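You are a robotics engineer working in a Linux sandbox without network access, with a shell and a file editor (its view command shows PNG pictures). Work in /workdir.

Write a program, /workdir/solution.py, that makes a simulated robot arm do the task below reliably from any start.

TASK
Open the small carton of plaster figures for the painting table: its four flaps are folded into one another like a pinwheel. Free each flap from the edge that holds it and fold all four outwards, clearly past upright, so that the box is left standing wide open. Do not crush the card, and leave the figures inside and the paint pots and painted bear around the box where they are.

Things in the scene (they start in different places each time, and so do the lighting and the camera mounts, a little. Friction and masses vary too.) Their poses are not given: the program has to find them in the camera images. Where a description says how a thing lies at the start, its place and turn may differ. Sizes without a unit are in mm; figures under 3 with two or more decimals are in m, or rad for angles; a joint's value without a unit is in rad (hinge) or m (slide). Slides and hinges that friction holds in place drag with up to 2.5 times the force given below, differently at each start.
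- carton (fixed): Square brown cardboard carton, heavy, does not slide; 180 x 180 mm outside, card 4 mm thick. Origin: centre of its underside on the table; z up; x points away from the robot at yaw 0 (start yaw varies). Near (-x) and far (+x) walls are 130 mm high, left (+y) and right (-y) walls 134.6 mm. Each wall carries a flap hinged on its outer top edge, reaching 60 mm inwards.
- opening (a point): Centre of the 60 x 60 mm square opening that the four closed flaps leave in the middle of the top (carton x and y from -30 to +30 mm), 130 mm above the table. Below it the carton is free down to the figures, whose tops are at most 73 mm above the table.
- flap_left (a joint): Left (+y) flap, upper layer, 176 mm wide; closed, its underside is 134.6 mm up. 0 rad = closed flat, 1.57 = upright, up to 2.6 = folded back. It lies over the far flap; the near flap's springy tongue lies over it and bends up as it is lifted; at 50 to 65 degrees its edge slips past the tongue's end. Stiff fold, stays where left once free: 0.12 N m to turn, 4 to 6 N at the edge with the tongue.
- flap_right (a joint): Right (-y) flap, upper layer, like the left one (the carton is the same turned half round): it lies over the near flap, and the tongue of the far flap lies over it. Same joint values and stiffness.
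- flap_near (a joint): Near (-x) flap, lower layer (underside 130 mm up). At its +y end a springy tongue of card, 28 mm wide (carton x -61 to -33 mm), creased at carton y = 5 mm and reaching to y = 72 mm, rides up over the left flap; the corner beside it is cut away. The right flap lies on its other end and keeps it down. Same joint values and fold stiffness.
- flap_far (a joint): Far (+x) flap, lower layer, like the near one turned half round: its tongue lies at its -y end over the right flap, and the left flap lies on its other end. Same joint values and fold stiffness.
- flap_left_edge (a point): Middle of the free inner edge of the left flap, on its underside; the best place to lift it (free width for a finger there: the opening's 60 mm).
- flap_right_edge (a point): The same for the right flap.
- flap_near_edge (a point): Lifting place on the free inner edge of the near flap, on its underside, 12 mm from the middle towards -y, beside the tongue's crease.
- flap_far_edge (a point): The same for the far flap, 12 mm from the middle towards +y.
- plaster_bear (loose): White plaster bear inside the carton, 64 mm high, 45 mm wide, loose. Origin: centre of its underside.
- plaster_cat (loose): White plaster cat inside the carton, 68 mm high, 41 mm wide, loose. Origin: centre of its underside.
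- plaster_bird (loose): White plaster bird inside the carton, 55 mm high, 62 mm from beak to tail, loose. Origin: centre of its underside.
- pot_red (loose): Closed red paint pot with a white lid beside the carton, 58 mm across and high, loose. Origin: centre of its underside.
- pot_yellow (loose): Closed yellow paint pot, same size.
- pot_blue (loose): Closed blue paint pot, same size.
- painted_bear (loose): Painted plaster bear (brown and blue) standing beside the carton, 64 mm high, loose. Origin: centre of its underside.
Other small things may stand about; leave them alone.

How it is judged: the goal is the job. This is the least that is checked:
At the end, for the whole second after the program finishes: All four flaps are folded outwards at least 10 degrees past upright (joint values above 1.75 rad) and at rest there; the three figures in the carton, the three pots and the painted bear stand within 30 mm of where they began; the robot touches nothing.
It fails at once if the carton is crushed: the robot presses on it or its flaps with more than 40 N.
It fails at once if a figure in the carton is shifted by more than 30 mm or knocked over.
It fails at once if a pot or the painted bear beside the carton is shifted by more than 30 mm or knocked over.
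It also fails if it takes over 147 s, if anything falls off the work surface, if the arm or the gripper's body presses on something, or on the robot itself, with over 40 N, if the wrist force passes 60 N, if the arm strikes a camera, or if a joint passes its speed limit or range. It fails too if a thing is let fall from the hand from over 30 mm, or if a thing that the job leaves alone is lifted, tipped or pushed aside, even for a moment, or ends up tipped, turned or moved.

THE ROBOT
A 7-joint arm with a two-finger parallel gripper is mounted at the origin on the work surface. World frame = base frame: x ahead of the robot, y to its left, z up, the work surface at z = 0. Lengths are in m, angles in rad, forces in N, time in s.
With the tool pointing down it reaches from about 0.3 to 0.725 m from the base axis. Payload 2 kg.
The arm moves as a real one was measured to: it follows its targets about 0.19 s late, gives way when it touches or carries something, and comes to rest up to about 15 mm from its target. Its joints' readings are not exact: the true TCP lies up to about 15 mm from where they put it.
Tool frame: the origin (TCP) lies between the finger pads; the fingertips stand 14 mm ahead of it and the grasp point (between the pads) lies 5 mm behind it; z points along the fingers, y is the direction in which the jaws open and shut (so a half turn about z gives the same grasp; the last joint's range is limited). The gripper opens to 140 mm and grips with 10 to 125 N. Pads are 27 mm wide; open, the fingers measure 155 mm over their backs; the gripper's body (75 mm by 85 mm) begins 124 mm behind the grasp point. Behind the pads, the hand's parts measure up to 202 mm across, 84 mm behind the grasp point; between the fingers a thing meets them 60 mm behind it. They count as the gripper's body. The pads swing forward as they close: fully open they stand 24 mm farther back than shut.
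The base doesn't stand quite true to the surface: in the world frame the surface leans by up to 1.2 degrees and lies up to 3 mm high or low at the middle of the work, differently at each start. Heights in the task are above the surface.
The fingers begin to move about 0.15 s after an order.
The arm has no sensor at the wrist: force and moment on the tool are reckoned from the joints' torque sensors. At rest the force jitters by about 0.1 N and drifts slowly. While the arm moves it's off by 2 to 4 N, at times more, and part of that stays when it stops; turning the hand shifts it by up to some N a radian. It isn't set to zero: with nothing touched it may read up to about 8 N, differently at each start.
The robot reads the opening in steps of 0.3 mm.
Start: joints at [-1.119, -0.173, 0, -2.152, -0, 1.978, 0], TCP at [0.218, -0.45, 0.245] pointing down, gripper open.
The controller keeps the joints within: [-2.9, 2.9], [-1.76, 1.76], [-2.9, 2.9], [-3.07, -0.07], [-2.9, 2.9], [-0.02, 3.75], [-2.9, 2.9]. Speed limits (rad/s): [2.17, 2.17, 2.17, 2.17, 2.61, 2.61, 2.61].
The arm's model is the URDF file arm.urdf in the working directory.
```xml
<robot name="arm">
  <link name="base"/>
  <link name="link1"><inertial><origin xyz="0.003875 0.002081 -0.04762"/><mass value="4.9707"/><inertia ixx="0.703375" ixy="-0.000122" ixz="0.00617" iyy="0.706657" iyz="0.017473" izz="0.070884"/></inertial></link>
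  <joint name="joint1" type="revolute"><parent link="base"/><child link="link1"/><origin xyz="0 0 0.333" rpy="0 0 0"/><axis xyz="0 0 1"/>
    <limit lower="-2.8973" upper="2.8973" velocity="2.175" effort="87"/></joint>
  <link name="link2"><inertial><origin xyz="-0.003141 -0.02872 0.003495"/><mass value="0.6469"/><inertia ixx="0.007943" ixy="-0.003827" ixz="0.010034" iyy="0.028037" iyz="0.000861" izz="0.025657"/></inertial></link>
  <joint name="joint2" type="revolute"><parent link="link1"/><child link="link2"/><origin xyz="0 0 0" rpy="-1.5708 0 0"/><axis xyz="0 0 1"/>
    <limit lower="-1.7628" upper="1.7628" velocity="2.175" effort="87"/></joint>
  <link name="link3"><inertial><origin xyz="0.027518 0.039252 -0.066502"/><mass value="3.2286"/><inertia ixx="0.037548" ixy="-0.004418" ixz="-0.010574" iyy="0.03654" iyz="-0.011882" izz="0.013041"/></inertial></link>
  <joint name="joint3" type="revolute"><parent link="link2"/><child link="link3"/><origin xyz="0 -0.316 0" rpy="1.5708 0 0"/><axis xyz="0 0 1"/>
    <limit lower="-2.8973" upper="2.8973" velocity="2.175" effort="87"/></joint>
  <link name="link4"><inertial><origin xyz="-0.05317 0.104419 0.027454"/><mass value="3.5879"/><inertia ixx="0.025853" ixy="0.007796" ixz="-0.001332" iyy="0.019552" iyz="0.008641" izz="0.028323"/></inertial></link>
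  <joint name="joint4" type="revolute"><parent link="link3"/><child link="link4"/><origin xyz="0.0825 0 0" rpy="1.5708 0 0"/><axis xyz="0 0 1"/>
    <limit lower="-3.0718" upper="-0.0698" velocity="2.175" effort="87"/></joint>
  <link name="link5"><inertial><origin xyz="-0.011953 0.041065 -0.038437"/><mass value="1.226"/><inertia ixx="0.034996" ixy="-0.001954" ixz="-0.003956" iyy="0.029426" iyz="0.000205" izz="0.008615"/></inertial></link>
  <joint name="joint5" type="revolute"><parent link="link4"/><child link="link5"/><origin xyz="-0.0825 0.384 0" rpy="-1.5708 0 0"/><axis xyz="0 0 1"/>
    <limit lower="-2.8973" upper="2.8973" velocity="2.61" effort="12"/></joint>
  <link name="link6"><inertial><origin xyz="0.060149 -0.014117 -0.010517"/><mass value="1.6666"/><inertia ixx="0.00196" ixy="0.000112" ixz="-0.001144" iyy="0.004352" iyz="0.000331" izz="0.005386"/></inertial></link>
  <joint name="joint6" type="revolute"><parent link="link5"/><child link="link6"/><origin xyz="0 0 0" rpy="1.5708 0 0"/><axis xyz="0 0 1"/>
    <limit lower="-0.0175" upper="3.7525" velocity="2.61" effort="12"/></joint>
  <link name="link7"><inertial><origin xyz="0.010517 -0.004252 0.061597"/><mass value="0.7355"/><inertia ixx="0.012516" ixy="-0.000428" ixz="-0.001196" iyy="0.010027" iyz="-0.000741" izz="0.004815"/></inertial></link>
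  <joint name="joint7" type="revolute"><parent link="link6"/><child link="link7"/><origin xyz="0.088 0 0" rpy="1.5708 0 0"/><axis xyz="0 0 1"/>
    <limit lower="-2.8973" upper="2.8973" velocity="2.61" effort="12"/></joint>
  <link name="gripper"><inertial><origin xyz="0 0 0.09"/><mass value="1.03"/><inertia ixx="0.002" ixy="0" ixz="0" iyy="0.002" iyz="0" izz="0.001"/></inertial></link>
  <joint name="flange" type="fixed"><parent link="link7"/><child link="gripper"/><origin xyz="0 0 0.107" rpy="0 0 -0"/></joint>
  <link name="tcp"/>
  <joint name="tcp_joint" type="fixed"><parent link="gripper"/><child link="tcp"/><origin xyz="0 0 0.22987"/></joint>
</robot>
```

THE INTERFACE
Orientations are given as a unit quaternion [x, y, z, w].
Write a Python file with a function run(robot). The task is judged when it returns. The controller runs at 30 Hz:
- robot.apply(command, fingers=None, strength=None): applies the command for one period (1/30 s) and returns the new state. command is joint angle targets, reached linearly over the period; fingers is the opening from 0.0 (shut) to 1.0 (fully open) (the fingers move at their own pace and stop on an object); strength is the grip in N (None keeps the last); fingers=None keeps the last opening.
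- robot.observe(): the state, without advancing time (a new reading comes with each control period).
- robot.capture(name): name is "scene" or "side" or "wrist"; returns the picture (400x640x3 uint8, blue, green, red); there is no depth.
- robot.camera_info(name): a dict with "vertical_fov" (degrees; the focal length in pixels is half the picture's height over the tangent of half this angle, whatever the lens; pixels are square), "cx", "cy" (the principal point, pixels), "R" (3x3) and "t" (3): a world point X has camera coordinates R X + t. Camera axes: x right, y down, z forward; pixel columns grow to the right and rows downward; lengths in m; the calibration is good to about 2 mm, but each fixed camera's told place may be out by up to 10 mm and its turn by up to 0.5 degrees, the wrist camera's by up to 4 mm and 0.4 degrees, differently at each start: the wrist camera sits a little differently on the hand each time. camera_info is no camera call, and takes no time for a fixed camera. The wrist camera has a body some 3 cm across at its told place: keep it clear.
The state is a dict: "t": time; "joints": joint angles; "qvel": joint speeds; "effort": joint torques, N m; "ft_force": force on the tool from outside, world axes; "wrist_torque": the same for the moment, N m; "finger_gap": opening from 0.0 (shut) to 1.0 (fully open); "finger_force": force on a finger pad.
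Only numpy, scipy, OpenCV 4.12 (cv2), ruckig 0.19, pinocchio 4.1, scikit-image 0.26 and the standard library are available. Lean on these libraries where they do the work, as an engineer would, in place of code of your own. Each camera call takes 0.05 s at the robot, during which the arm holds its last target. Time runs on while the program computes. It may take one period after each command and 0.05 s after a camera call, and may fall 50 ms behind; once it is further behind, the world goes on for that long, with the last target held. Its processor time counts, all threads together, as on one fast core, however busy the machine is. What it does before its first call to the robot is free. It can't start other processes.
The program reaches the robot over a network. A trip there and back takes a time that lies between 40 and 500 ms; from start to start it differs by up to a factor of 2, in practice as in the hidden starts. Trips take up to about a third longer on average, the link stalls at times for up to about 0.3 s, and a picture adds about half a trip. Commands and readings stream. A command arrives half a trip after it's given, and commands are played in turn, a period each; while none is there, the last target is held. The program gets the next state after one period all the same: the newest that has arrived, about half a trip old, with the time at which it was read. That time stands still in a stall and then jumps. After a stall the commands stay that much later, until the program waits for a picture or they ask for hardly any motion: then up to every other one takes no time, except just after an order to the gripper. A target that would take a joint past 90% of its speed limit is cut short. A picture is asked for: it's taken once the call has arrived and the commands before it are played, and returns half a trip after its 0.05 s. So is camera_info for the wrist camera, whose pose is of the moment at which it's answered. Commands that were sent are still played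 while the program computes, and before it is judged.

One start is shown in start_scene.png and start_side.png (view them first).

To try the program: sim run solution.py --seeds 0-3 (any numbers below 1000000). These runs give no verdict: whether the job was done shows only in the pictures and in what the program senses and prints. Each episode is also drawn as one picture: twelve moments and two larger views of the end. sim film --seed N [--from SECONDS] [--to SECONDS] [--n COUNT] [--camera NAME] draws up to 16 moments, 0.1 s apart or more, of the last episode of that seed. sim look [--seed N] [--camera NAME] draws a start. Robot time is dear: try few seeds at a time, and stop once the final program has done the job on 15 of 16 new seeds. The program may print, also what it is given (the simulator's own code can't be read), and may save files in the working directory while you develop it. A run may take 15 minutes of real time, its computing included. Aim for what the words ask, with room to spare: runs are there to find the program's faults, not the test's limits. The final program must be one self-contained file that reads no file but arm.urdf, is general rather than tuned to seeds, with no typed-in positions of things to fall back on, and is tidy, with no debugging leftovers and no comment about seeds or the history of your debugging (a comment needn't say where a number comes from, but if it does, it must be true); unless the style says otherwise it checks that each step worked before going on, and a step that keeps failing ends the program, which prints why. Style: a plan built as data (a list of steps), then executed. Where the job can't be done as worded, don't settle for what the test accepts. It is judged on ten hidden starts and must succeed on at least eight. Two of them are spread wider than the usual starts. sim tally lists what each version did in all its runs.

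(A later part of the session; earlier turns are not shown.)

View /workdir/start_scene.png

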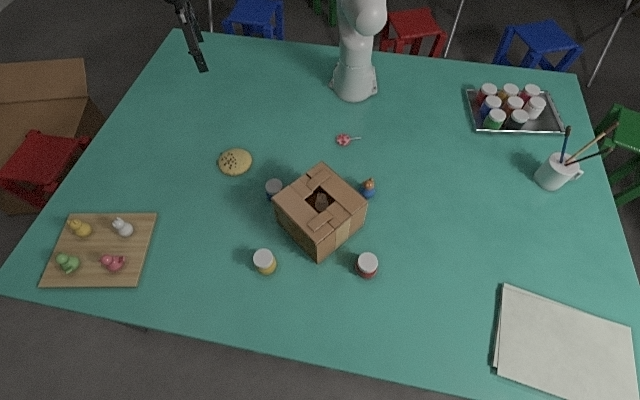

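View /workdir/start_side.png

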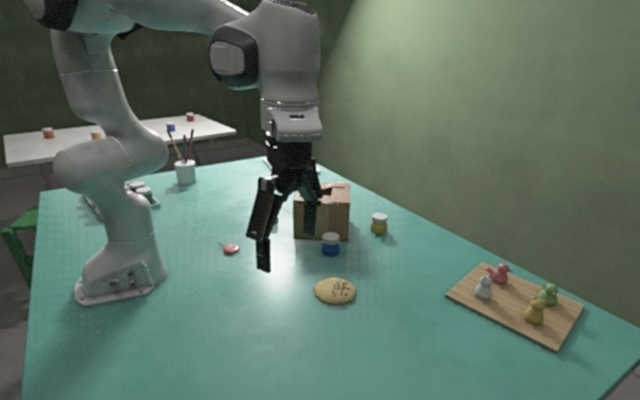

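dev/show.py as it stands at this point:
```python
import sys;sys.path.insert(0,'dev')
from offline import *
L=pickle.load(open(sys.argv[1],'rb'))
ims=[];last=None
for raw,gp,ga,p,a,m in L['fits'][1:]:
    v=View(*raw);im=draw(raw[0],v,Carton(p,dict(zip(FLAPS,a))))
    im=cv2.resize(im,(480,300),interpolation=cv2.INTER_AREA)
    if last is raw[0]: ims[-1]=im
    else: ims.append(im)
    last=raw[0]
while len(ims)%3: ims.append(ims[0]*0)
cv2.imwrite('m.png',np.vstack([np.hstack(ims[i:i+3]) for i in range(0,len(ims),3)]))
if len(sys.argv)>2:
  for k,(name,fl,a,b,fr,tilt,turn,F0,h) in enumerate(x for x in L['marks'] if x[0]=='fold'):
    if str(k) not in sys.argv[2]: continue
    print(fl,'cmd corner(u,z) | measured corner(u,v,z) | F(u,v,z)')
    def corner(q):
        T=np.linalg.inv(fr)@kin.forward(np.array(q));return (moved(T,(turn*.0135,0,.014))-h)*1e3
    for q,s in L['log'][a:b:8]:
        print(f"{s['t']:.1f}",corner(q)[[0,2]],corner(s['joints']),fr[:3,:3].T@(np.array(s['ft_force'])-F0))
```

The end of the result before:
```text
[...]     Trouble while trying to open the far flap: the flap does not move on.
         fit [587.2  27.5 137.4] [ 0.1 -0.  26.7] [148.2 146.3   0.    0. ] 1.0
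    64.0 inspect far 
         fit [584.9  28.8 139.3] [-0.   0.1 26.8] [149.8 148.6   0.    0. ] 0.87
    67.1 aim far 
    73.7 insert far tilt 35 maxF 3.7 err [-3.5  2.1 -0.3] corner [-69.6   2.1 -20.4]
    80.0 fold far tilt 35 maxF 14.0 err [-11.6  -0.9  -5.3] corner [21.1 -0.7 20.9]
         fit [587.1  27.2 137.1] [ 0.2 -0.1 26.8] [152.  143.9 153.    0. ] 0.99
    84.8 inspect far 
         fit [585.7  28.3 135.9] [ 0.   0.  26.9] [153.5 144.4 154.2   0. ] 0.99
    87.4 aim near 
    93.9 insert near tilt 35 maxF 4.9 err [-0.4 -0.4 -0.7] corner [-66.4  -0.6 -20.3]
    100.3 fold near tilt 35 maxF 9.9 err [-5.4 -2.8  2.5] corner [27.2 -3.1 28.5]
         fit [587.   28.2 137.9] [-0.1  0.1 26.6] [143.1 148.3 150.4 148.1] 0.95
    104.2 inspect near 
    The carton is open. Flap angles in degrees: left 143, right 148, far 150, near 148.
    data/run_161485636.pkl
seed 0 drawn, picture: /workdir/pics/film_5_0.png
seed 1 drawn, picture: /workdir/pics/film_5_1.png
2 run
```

```bash
cd /workdir; sed -i 's/a:b:8/a:b:6/' dev/show.py; python3 dev/show.py data/run_964392158.pkl 023; python3 dev/show.py data/run_161485636.pkl 0123; sim film --seed 1 --from 55 --to 62 --n 12 --camera wrist
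```

View /workdir/m.png

```text
left cmd corner(u,z) | measured corner(u,v,z) | F(u,v,z)
15.1 [-60.4 -19.3] [-65.9   1.  -19.8] [ 0.2 -1.9  0.9]
15.3 [-58.  -18.7] [-65.9   0.9 -19.8] [ 0.1 -1.8  0.8]
15.5 [-50.7 -16.7] [-65.9   0.9 -19.8] [ 0.  -1.8  0.7]
15.7 [-43.3 -14.7] [-65.6   0.9 -19.6] [ 0.3 -2.   0.3]
15.9 [-40.7 -13.9] [-59.6   0.9 -17. ] [-0.2 -0.7 -0.9]
16.1 [-40.7 -10.1] [-49.3   2.4 -14.5] [-3.1 -0.5 -0. ]
16.3 [-40.2  -4.7] [-48.    1.4 -15.9] [-1.1  0.5  0.4]
16.4 [-39.3   0.6] [-47.2   0.9 -16.7] [-2.2  1.3  0.4]
16.7 [-35.2   4.5] [-47.    0.8 -16.9] [-1.7  1.3  0.3]
16.9 [-31.1   8.4] [-47.    0.7 -16.8] [-1.8  1.4 -0.4]
17.1 [-27.2  12.1] [-46.9   0.6 -16.5] [-2.2  1.8 -2.5]
17.3 [-23.1  16.3] [-46.9   0.6 -16.3] [-2.6  1.6 -4. ]
17.5 [-19.1  20.1] [-46.7   0.7 -16.2] [-4.7  1.  -5.6]
17.7 [-15.2  23.8] [-46.5   0.9 -15.8] [-5.6  0.4 -7.6]
17.9 [-11.3  27.7] [-46.4   0.9 -15.2] [-6.5  0.9 -8.6]
18.1 [-7.5 31.9] [-46.3   0.8 -14.1] [-7.3  0.6 -8.7]
18.3 [-3.8 35.9] [-46.2   0.7 -12.7] [-9.   0.7 -9.8]
18.5 [-0.2 40.1] [-46.    0.6 -11.3] [-10.9   0.2  -9.5]
18.7 [ 3.3 43.7] [-45.8   0.5  -9.5] [-12.3   1.2 -10. ]
18.9 [ 7. 48.] [-45.5   0.3  -7.3] [-14.    1.1 -10. ]
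19.1 [10.3 51.7] [-44.9   0.3  -4.4] [-15.7   0.6  -9.6]
right cmd corner(u,z) | measured corner(u,v,z) | F(u,v,z)
51.8 [-60.9 -15.2] [-66.7  -1.9 -19.2] [-1.3  1.   0.1]
52.0 [-58.5 -15.1] [-66.8  -1.8 -19.2] [-1.1  0.9  0. ]
52.2 [-51.2 -14.6] [-66.8  -1.8 -19.2] [-0.9  0.9 -0.3]
52.4 [-43.6 -14.1] [-66.7  -1.7 -19.2] [-0.7  0.7 -0.6]
52.6 [-40.7 -13.9] [-64.5   0.5 -18.5] [-1.3  0.7 -1.4]
52.8 [-40.7 -10.1] [-54.   -1.9 -17.1] [-2.   1.9 -2.1]
53.0 [-40.2  -4.7] [-49.3  -5.1 -18.6] [-3.4  2.5  0.3]
53.2 [-38.    0.2] [-47.5  -6.4 -20.5] [-3.   0.9  1.4]
53.4 [-33.7   3.8] [-47.1  -6.3 -20.2] [-3.6 -0.  -2.1]
53.6 [-29.7   7.7] [-47.1  -6.2 -19.9] [-3.3 -0.3 -4.4]
53.8 [-25.6  11.6] [-46.9  -6.2 -19.6] [-3.5 -0.6 -5.8]
54.0 [-21.6  15.5] [-46.8  -6.1 -19.5] [-4.5 -1.2 -6. ]
54.2 [-17.8  19.5] [-46.6  -5.9 -18.6] [-5.4 -1.8 -6.4]
54.4 [-14.7  23.5] [-46.3  -5.7 -15.3] [-6.  -3.8 -7.8]
54.6 [-11.9  28.1] [-45.8  -5.5 -12.1] [-7.  -4.7 -8.8]
54.8 [-9.2 32.4] [-44.9  -5.3  -8. ] [-7.3 -5.4 -8.9]
55.0 [-6.5 36.9] [-43.7  -5.2  -3.5] [-7.5 -6.9 -9.7]
55.2 [-3.6 41.2] [-41.9  -5.1   1.7] [-7.7 -5.8 -9.4]
55.4 [-0.6 45.6] [-39.2  -5.1   7.4] [-8.8 -6.1 -8.5]
55.6 [ 3.  50.1] [-35.6  -5.   13.4] [-8.  -5.2 -8. ]
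55.8 [ 6.9 53.8] [-30.9  -5.   19.5] [-5.5 -4.  -6.8]
56.0 [11.3 56.8] [-26.2  -5.1  24.3] [-5.  -3.8 -7.1]
56.2 [17.8 56.8] [-20.6  -5.1  28.8] [-2.1 -3.3 -9.3]
56.4 [25.1 55.3] [-17.   -5.   31.1] [ -5.2  -2.4 -11. ]
56.6 [31.3 54.9] [-14.6  -5.   32.4] [-6.2 -1.6 -9.9]
56.8 [37.8 53.2] [-10.3  -5.   34. ] [-7.4 -2.2 -8. ]
57.0 [44.2 50.1] [-5.9 -5.  35.2] [-7.6 -2.5 -6.4]
57.2 [50.5 45.7] [-1.4 -4.9 35.9] [-8.6 -2.2 -5.1]
57.4 [56.3 40. ] [ 2.7 -4.9 36. ] [-9.6 -2.5 -3.8]
57.6 [61.  31.6] [ 8.6 -4.9 35.4] [-10.1  -2.   -2.2]
57.8 [62.4 20.5] [14.5 -4.9 33.7] [-10.4  -1.7   0.1]
58.0 [59.2  7.8] [19.8 -4.9 31.2] [-11.4  -2.5   0.3]
58.2 [51.4 -2.7] [25.8 -5.  26.9] [-9.9 -3.7  3.2]
far cmd corner(u,z) | measured corner(u,v,z) | F(u,v,z)
71.8 [-56.7 -16.3] [-65.4  -0.4 -18.5] [ 0.3  0.4 -1.7]
72.0 [-54.2 -15.9] [-65.1  -0.2 -18.2] [ 0.6  0.3 -2. ]
72.2 [-47.1 -14.9] [-65.1  -0.2 -18.2] [ 0.6  0.3 -2. ]
72.4 [-41.5 -14. ] [-64.8  -0.2 -18. ] [ 0.8  0.7 -2.4]
72.6 [-40.7 -12.8] [-58.9   0.  -15.2] [ 1.4  0.5 -3.3]
72.8 [-40.5  -7.4] [-52.8   0.2 -15. ] [-5.4 -0.2  0.1]
73.0 [-39.8  -2.1] [-52.2   0.2 -16.8] [-5.6  0.6 -1.4]
73.2 [-37.3   2.5] [-51.8   0.3 -17.1] [-6.6  0.2 -0.5]
73.4 [-33.1   6.5] [-51.8   0.3 -17.1] [-6.9 -0.  -1.1]
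73.6 [-29.   10.3] [-51.7   0.4 -16.8] [-7.7 -0.3 -3.2]
73.8 [-25.   14.2] [-51.8   0.4 -16.6] [-6.5  0.1 -4.3]
74.0 [-21.2  18.1] [-51.6   0.4 -15.2] [-8.  -0.2 -4.9]
74.2 [-17.9  22.2] [-51.1   0.5 -12.7] [-9.8 -1.6 -4.5]
74.4 [-14.8  26.4] [-50.5   0.6 -10.1] [-11.8  -2.7  -4.6]
74.6 [-11.5  30.6] [-49.7   0.8  -6.9] [-14.1  -3.2  -2.5]
74.8 [-8.7 35.1] [-48.2   0.9  -2. ] [-15.6  -3.8  -1.5]
75.0 [-5.8 39.6] [-45.8   0.8   3.4] [-15.   -2.9  -1.7]
75.2 [-3.3 44.5] [-35.3   1.3  13.9] [-6.8  0.2 -3.9]
75.4 [-0.1 48.8] [-21.8   0.8  25.7] [-3.1  2.2 -6.8]
75.6 [ 6.3 49.4] [-20.    1.   26.8] [-3.6  0.9 -7.3]
75.8 [11.9 50.5] [-18.4   0.9  28. ] [-2.6  1.6 -8.3]
76.0 [17.5 51.3] [-16.2   0.7  29.5] [-2.9  1.4 -9.2]
76.2 [23.6 51.3] [-12.8   0.4  32.2] [-3.3  1.  -8.8]
76.4 [29.9 49.5] [-8.1  0.3 33.6] [-4.2  1.5 -8. ]
76.6 [36.3 45.9] [-3.   0.2 34.6] [-5.   0.8 -8. ]
76.8 [42.4 40.5] [ 2.9 -0.1 36.4] [-6.1  0.5 -7.7]
77.0 [47.1 33.5] [ 9.2 -0.4 38.2] [-6.3  0.3 -6.2]
77.2 [49.3 25.1] [15.6 -0.8 38.2] [-5.7  0.4 -6. ]
77.4 [48.7 16.9] [21.1 -0.9 36. ] [-5.4  1.1 -4.4]
77.6 [45.6 10.2] [26.5 -1.  32.4] [-5.1  1.5 -3.2]
left cmd corner(u,z) | measured corner(u,v,z) | F(u,v,z)
15.5 [-59.5 -15.2] [-66.2   0.6 -19.5] [1.  0.6 0.6]
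15.7 [-57.1 -15.1] [-66.3   0.6 -19.5] [1.1 0.9 0.5]
15.9 [-49.9 -14.6] [-66.3   0.6 -19.5] [1.2 1.  0.4]
16.1 [-42.8 -14.1] [-66.2   0.5 -19.5] [1.1 1.1 0.5]
16.3 [-40.7 -13.9] [-64.1  -1.1 -18.9] [ 1.6  1.7 -0.3]
16.5 [-40.6  -9.6] [-56.4  -0.5 -17.3] [ 1.   0.9 -0.7]
16.7 [-40.1  -3.6] [-48.7   6.4 -18.7] [1.7 1.4 0.5]
16.9 [-37.2   0.9] [-46.4   8.8 -21.1] [ 1.7  1.5 -0.1]
17.1 [-33.1   4.5] [-45.1   7.2 -18.9] [ 2.3  2.5 -1.2]
17.3 [-30.3   9.1] [-45.1   5.4 -14.8] [ 2.8  3.  -3.1]
17.5 [-27.3  13.5] [-45.2   5.3 -14.4] [ 2.4  2.6 -4.4]
17.7 [-23.4  17.4] [-45.    5.1 -14.3] [ 1.3  3.3 -5.3]
17.9 [-19.6  21. ] [-44.9   5.  -13.5] [ 1.2  3.4 -6.8]
18.1 [-15.9  25.4] [-44.7   4.8 -11.5] [ 0.4  4.1 -7.9]
18.3 [-12.8  29.3] [-44.3   4.7  -8.3] [-2.1  4.6 -8.3]
18.5 [-9.7 33.7] [-43.9   4.5  -5.4] [-2.7  6.  -8.5]
18.7 [-6.5 38. ] [-43.1   4.3  -1.5] [-3.9  5.6 -8.8]
18.9 [-3.2 42.3] [-41.9   4.2   2.8] [-5.9  5.9 -8.6]
19.1 [ 0.1 46.5] [-40.    4.2   8.3] [-7.2  5.9 -8.1]
19.3 [ 3.5 50.5] [-37.    4.1  14.7] [-7.3  4.8 -6.9]
19.5 [ 7.6 54.3] [-32.4   4.1  21.9] [-7.3  4.8 -5.4]
19.7 [12.2 57.3] [-27.2   4.1  28.2] [-5.6  5.9 -4.7]
19.9 [19.2 56.2] [-20.9   3.7  33.7] [-4.9  4.9 -4.5]
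20.1 [26.8 53.6] [-15.8   3.7  37.2] [-4.9  4.4 -6.8]
20.3 [33.  52.2] [-12.2   3.7  39.1] [-5.   3.9 -7.1]
20.5 [39.4 49.6] [-6.9  3.9 41. ] [-5.9  2.  -6.3]
20.7 [46.1 44.3] [-0.6  3.8 42.2] [-7.6  2.7 -2.2]
20.9 [51.6 38. ] [ 6.   3.8 42.5] [-7.6  2.9 -2.4]
21.1 [55.5 29.1] [12.5  3.8 41.7] [-7.8  2.5 -0.8]
21.3 [56. 19.] [19.7  3.9 39.4] [-6.3  1.4  0.2]
21.5 [52.2  8.5] [26.8  4.  35.6] [-4.9  2.3  2.4]
right cmd corner(u,z) | measured corner(u,v,z) | F(u,v,z)
34.5 [-62.1 -19.1] [-65.6  -0.1 -19.5] [ 1.7 -2.7  1.8]
34.6 [-59.7 -18.6] [-65.6  -0.1 -19.5] [ 1.6 -2.6  1.7]
34.9 [-52.4 -16.8] [-65.6  -0.  -19.5] [ 1.7 -2.6  1.7]
35.0 [-44.6 -14.9] [-65.6  -0.  -19.5] [ 1.7 -2.7  1.6]
35.3 [-40.9 -13.9] [-62.6   0.2 -18.1] [ 0.6 -2.5  0.9]
35.5 [-40.7 -11.2] [-53.8  -0.6 -16. ] [-1.  -4.2  0.6]
35.6 [-40.3  -5.8] [-52.9   0.2 -16.6] [-2.3 -4.   1.2]
35.9 [-39.5  -0.5] [-51.5   1.  -18. ] [-4.2 -3.9  2.4]
36.1 [-35.3   3.6] [-51.2   1.1 -18.2] [-4.1 -4.5  2.7]
36.2 [-31.2   7.5] [-51.2   1.1 -18.2] [-4.3 -4.4  2.5]
36.5 [-27.1  11.4] [-51.1   1.1 -17.8] [-4.6 -4.3 -0.2]
36.7 [-23.2  15.5] [-50.9   1.1 -17.6] [-5.8 -4.1 -2. ]
36.9 [-19.3  19.2] [-50.7   1.1 -17.2] [-7.4 -4.9 -3.6]
37.0 [-15.4  23.3] [-50.5   1.1 -16.9] [-8.8 -5.4 -4. ]
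37.2 [-11.6  27.1] [-50.4   1.2 -15.8] [-10.1  -5.9  -5.4]
37.5 [-8.2 31. ] [-50.1   1.2 -13.6] [-11.   -4.9  -6.6]
37.7 [-4.7 35.3] [-49.8   1.3 -11.2] [-11.9  -4.9  -7.7]
37.9 [-1.6 39.3] [-49.4   1.3  -8.6] [-13.7  -5.1  -7.8]
38.0 [ 1.7 43.4] [-48.7   1.4  -5.2] [-15.   -4.6  -7.4]
38.2 [ 4.9 47.8] [-47.2   1.5   0. ] [-15.1  -4.   -6.4]
38.4 [ 7.8 52.2] [-44.    1.7   7.9] [-13.5  -5.2  -4.2]
38.6 [10.7 56.3] [-35.6   1.8  21.1] [-11.8  -3.    0.6]
38.9 [16.2 58.3] [-19.7   1.9  34. ] [-8.1 -2.4  0. ]
39.1 [25.2 52.2] [-12.3   1.5  37.5] [-5.1  2.2 -5.5]
39.2 [31.9 49.8] [-10.7   1.5  38.1] [-5.8  2.1 -6.4]
39.5 [37.9 48.5] [-7.1  1.1 39.3] [-6.7  1.2 -6.2]
39.6 [44.2 44.4] [-0.7  1.1 39.7] [-8.   1.5 -2.7]
39.9 [49.8 37.2] [ 6.1  1.  39. ] [-8.6 -0.1 -3.2]
40.1 [53.7 29.9] [11.3  0.9 37.8] [-8.7 -0.3 -2.2]
40.2 [54.9 20.6] [15.9  0.9 35.9] [-9.4 -0.8 -0.6]
40.5 [53.2 12.4] [20.5  0.8 33.3] [-9.6 -1.2  1.2]
40.7 [49.2  5. ] [25.3  0.7 29.4] [-8.6 -0.   3. ]
far cmd corner(u,z) | measured corner(u,v,z) | F(u,v,z)
54.9 [-59.8 -18. ] [-69.6   2.1 -20.3] [-0.9 -0.2 -2.1]
55.1 [-57.2 -17.4] [-69.2   1.9 -19.8] [-0.7  0.2 -2.8]
55.3 [-50.  -15.8] [-69.2   1.9 -19.8] [-0.7  0.5 -2.8]
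55.5 [-43.5 -14.5] [-69.2   1.9 -19.8] [-0.6  0.5 -2.9]
55.7 [-40.8 -13.9] [-65.5   1.8 -17.8] [-0.7  0.7 -2.7]
55.9 [-40.7 -11.2] [-55.1   1.7 -14.1] [-2.6  1.  -3.2]
56.1 [-40.3  -5.8] [-52.1   1.2 -15.9] [-6.5  1.5 -0.2]
56.3 [-39.4   0.1] [-51.4   0.9 -17.3] [-5.1  1.7 -0.3]
56.5 [-35.6   3.7] [-51.3   0.8 -17.4] [-5.8  2.  -0.2]
56.7 [-31.5   7.6] [-51.3   0.8 -17.4] [-5.9  2.1 -0.4]
56.9 [-27.6  11.3] [-51.1   0.8 -17.1] [-7.5  2.  -2. ]
57.1 [-23.5  15.5] [-51.    0.8 -17. ] [-9.1  2.3 -2.6]
57.3 [-19.5  19.3] [-50.8   0.8 -16.9] [-10.6   2.4  -3.5]
57.5 [-15.4  23.2] [-50.6   0.8 -16.8] [-12.3   2.7  -3.5]
57.7 [-11.4  27. ] [-50.5   0.8 -16.6] [-13.5   2.8  -3.8]
57.9 [-7.5 30.7] [-50.3   0.8 -16.5] [-15.    3.   -4.2]
58.1 [-3.4 34.8] [-50.2   0.7 -16.4] [-17.1   3.6  -4.4]
58.3 [ 0.6 38.6] [-50.1   0.8 -16.3] [-17.3   3.6  -5.5]
58.5 [ 4.7 42.5] [-50.    0.8 -16. ] [-19.5   3.6  -6. ]
far cmd corner(u,z) | measured corner(u,v,z) | F(u,v,z)
73.7 [-59.8 -18. ] [-69.4   2.  -20.2] [ 1.   0.6 -1.9]
73.9 [-57.2 -17.5] [-69.2   1.9 -19.9] [ 0.9  0.6 -2.1]
74.1 [-50.  -15.9] [-69.2   1.9 -19.9] [ 1.   0.6 -2. ]
74.3 [-43.5 -14.5] [-69.1   1.9 -19.9] [ 1.   0.6 -2.1]
74.5 [-40.8 -13.9] [-65.4   1.8 -17.8] [ 0.1  0.  -3.6]
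74.7 [-40.7 -11.2] [-55.2   1.6 -14.3] [-2.  -0.3 -1.4]
74.9 [-40.3  -5.8] [-49.6   1.9 -14.5] [-1.   0.2  0.4]
75.1 [-39.5  -0.5] [-49.2   2.2 -16.2] [-1.3  0.6  0.3]
75.3 [-36.3   4.3] [-48.3   1.8 -15.3] [-1.   0.6 -0.6]
75.5 [-33.    8.5] [-45.5   0.8 -12.3] [-0.9  1.1 -0. ]
75.7 [-30.3  12.8] [-43.   -0.1  -9.4] [-0.3  1.1 -0.6]
75.9 [-27.7  17.4] [-40.   -1.1  -5. ] [ 0.3  0.9 -0.5]
76.1 [-25.2  22.3] [-38.2  -1.7  -2.6] [-2.7  0.9 -3.9]
76.3 [-21.2  26.4] [-38.   -1.7  -2.6] [-5.1  1.  -4.3]
76.5 [-17.1  29.9] [-37.9  -1.7  -2.6] [-6.9  0.5 -4.3]
76.7 [-13.   33.9] [-37.2  -1.9  -0.8] [-4.2  0.2 -5.6]
76.9 [-9.6 37.7] [-35.5  -1.9   2.3] [-4.9  0.1 -4.9]
77.1 [-5.9 42.1] [-32.5  -1.9   6.9] [-6.6  0.6 -4.1]
77.3 [-2.6 46. ] [-28.2  -1.8  12.4] [-5.6  0.6 -4.1]
77.5 [ 1.6 49.9] [-24.   -1.8  16.9] [-4.5  0.8 -5.3]
77.7 [ 6.3 52.7] [-20.7  -1.5  20.5] [-3.5 -1.1 -8.1]
77.9 [12.2 53.6] [-17.9  -1.2  23.5] [ -2.9  -1.  -10.5]
78.1 [18.3 54.3] [-17.   -1.   24.4] [ -5.3  -1.5 -11. ]
78.3 [23.7 56. ] [-16.5  -1.   24.7] [ -7.2  -1.7 -10.7]
78.5 [29.4 57.1] [-14.9  -1.   25.6] [-9.7 -1.5 -8.9]
78.7 [35.7 56.4] [-11.3  -1.   27.4] [-9.9 -1.  -8. ]
78.9 [42.5 53.3] [-6.9 -1.  28.8] [-10.7  -0.5  -7.9]
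79.1 [49.1 48.8] [-2.7 -1.  29.6] [-9.4 -0.7 -7.9]
79.3 [55.3 42.3] [ 1.9 -1.  29.7] [-9.9 -0.9 -7.3]
79.5 [60.3 32.8] [ 7.3 -0.9 28.8] [-11.4  -0.4  -5.1]
79.7 [61.4 19.5] [12.2 -0.9 27.1] [-11.7  -0.1  -3.8]
79.9 [56.5  5.7] [17.6 -0.8 23.9] [-13.3   0.7  -1.4]
picture: /workdir/pics/part_1_1.png
```

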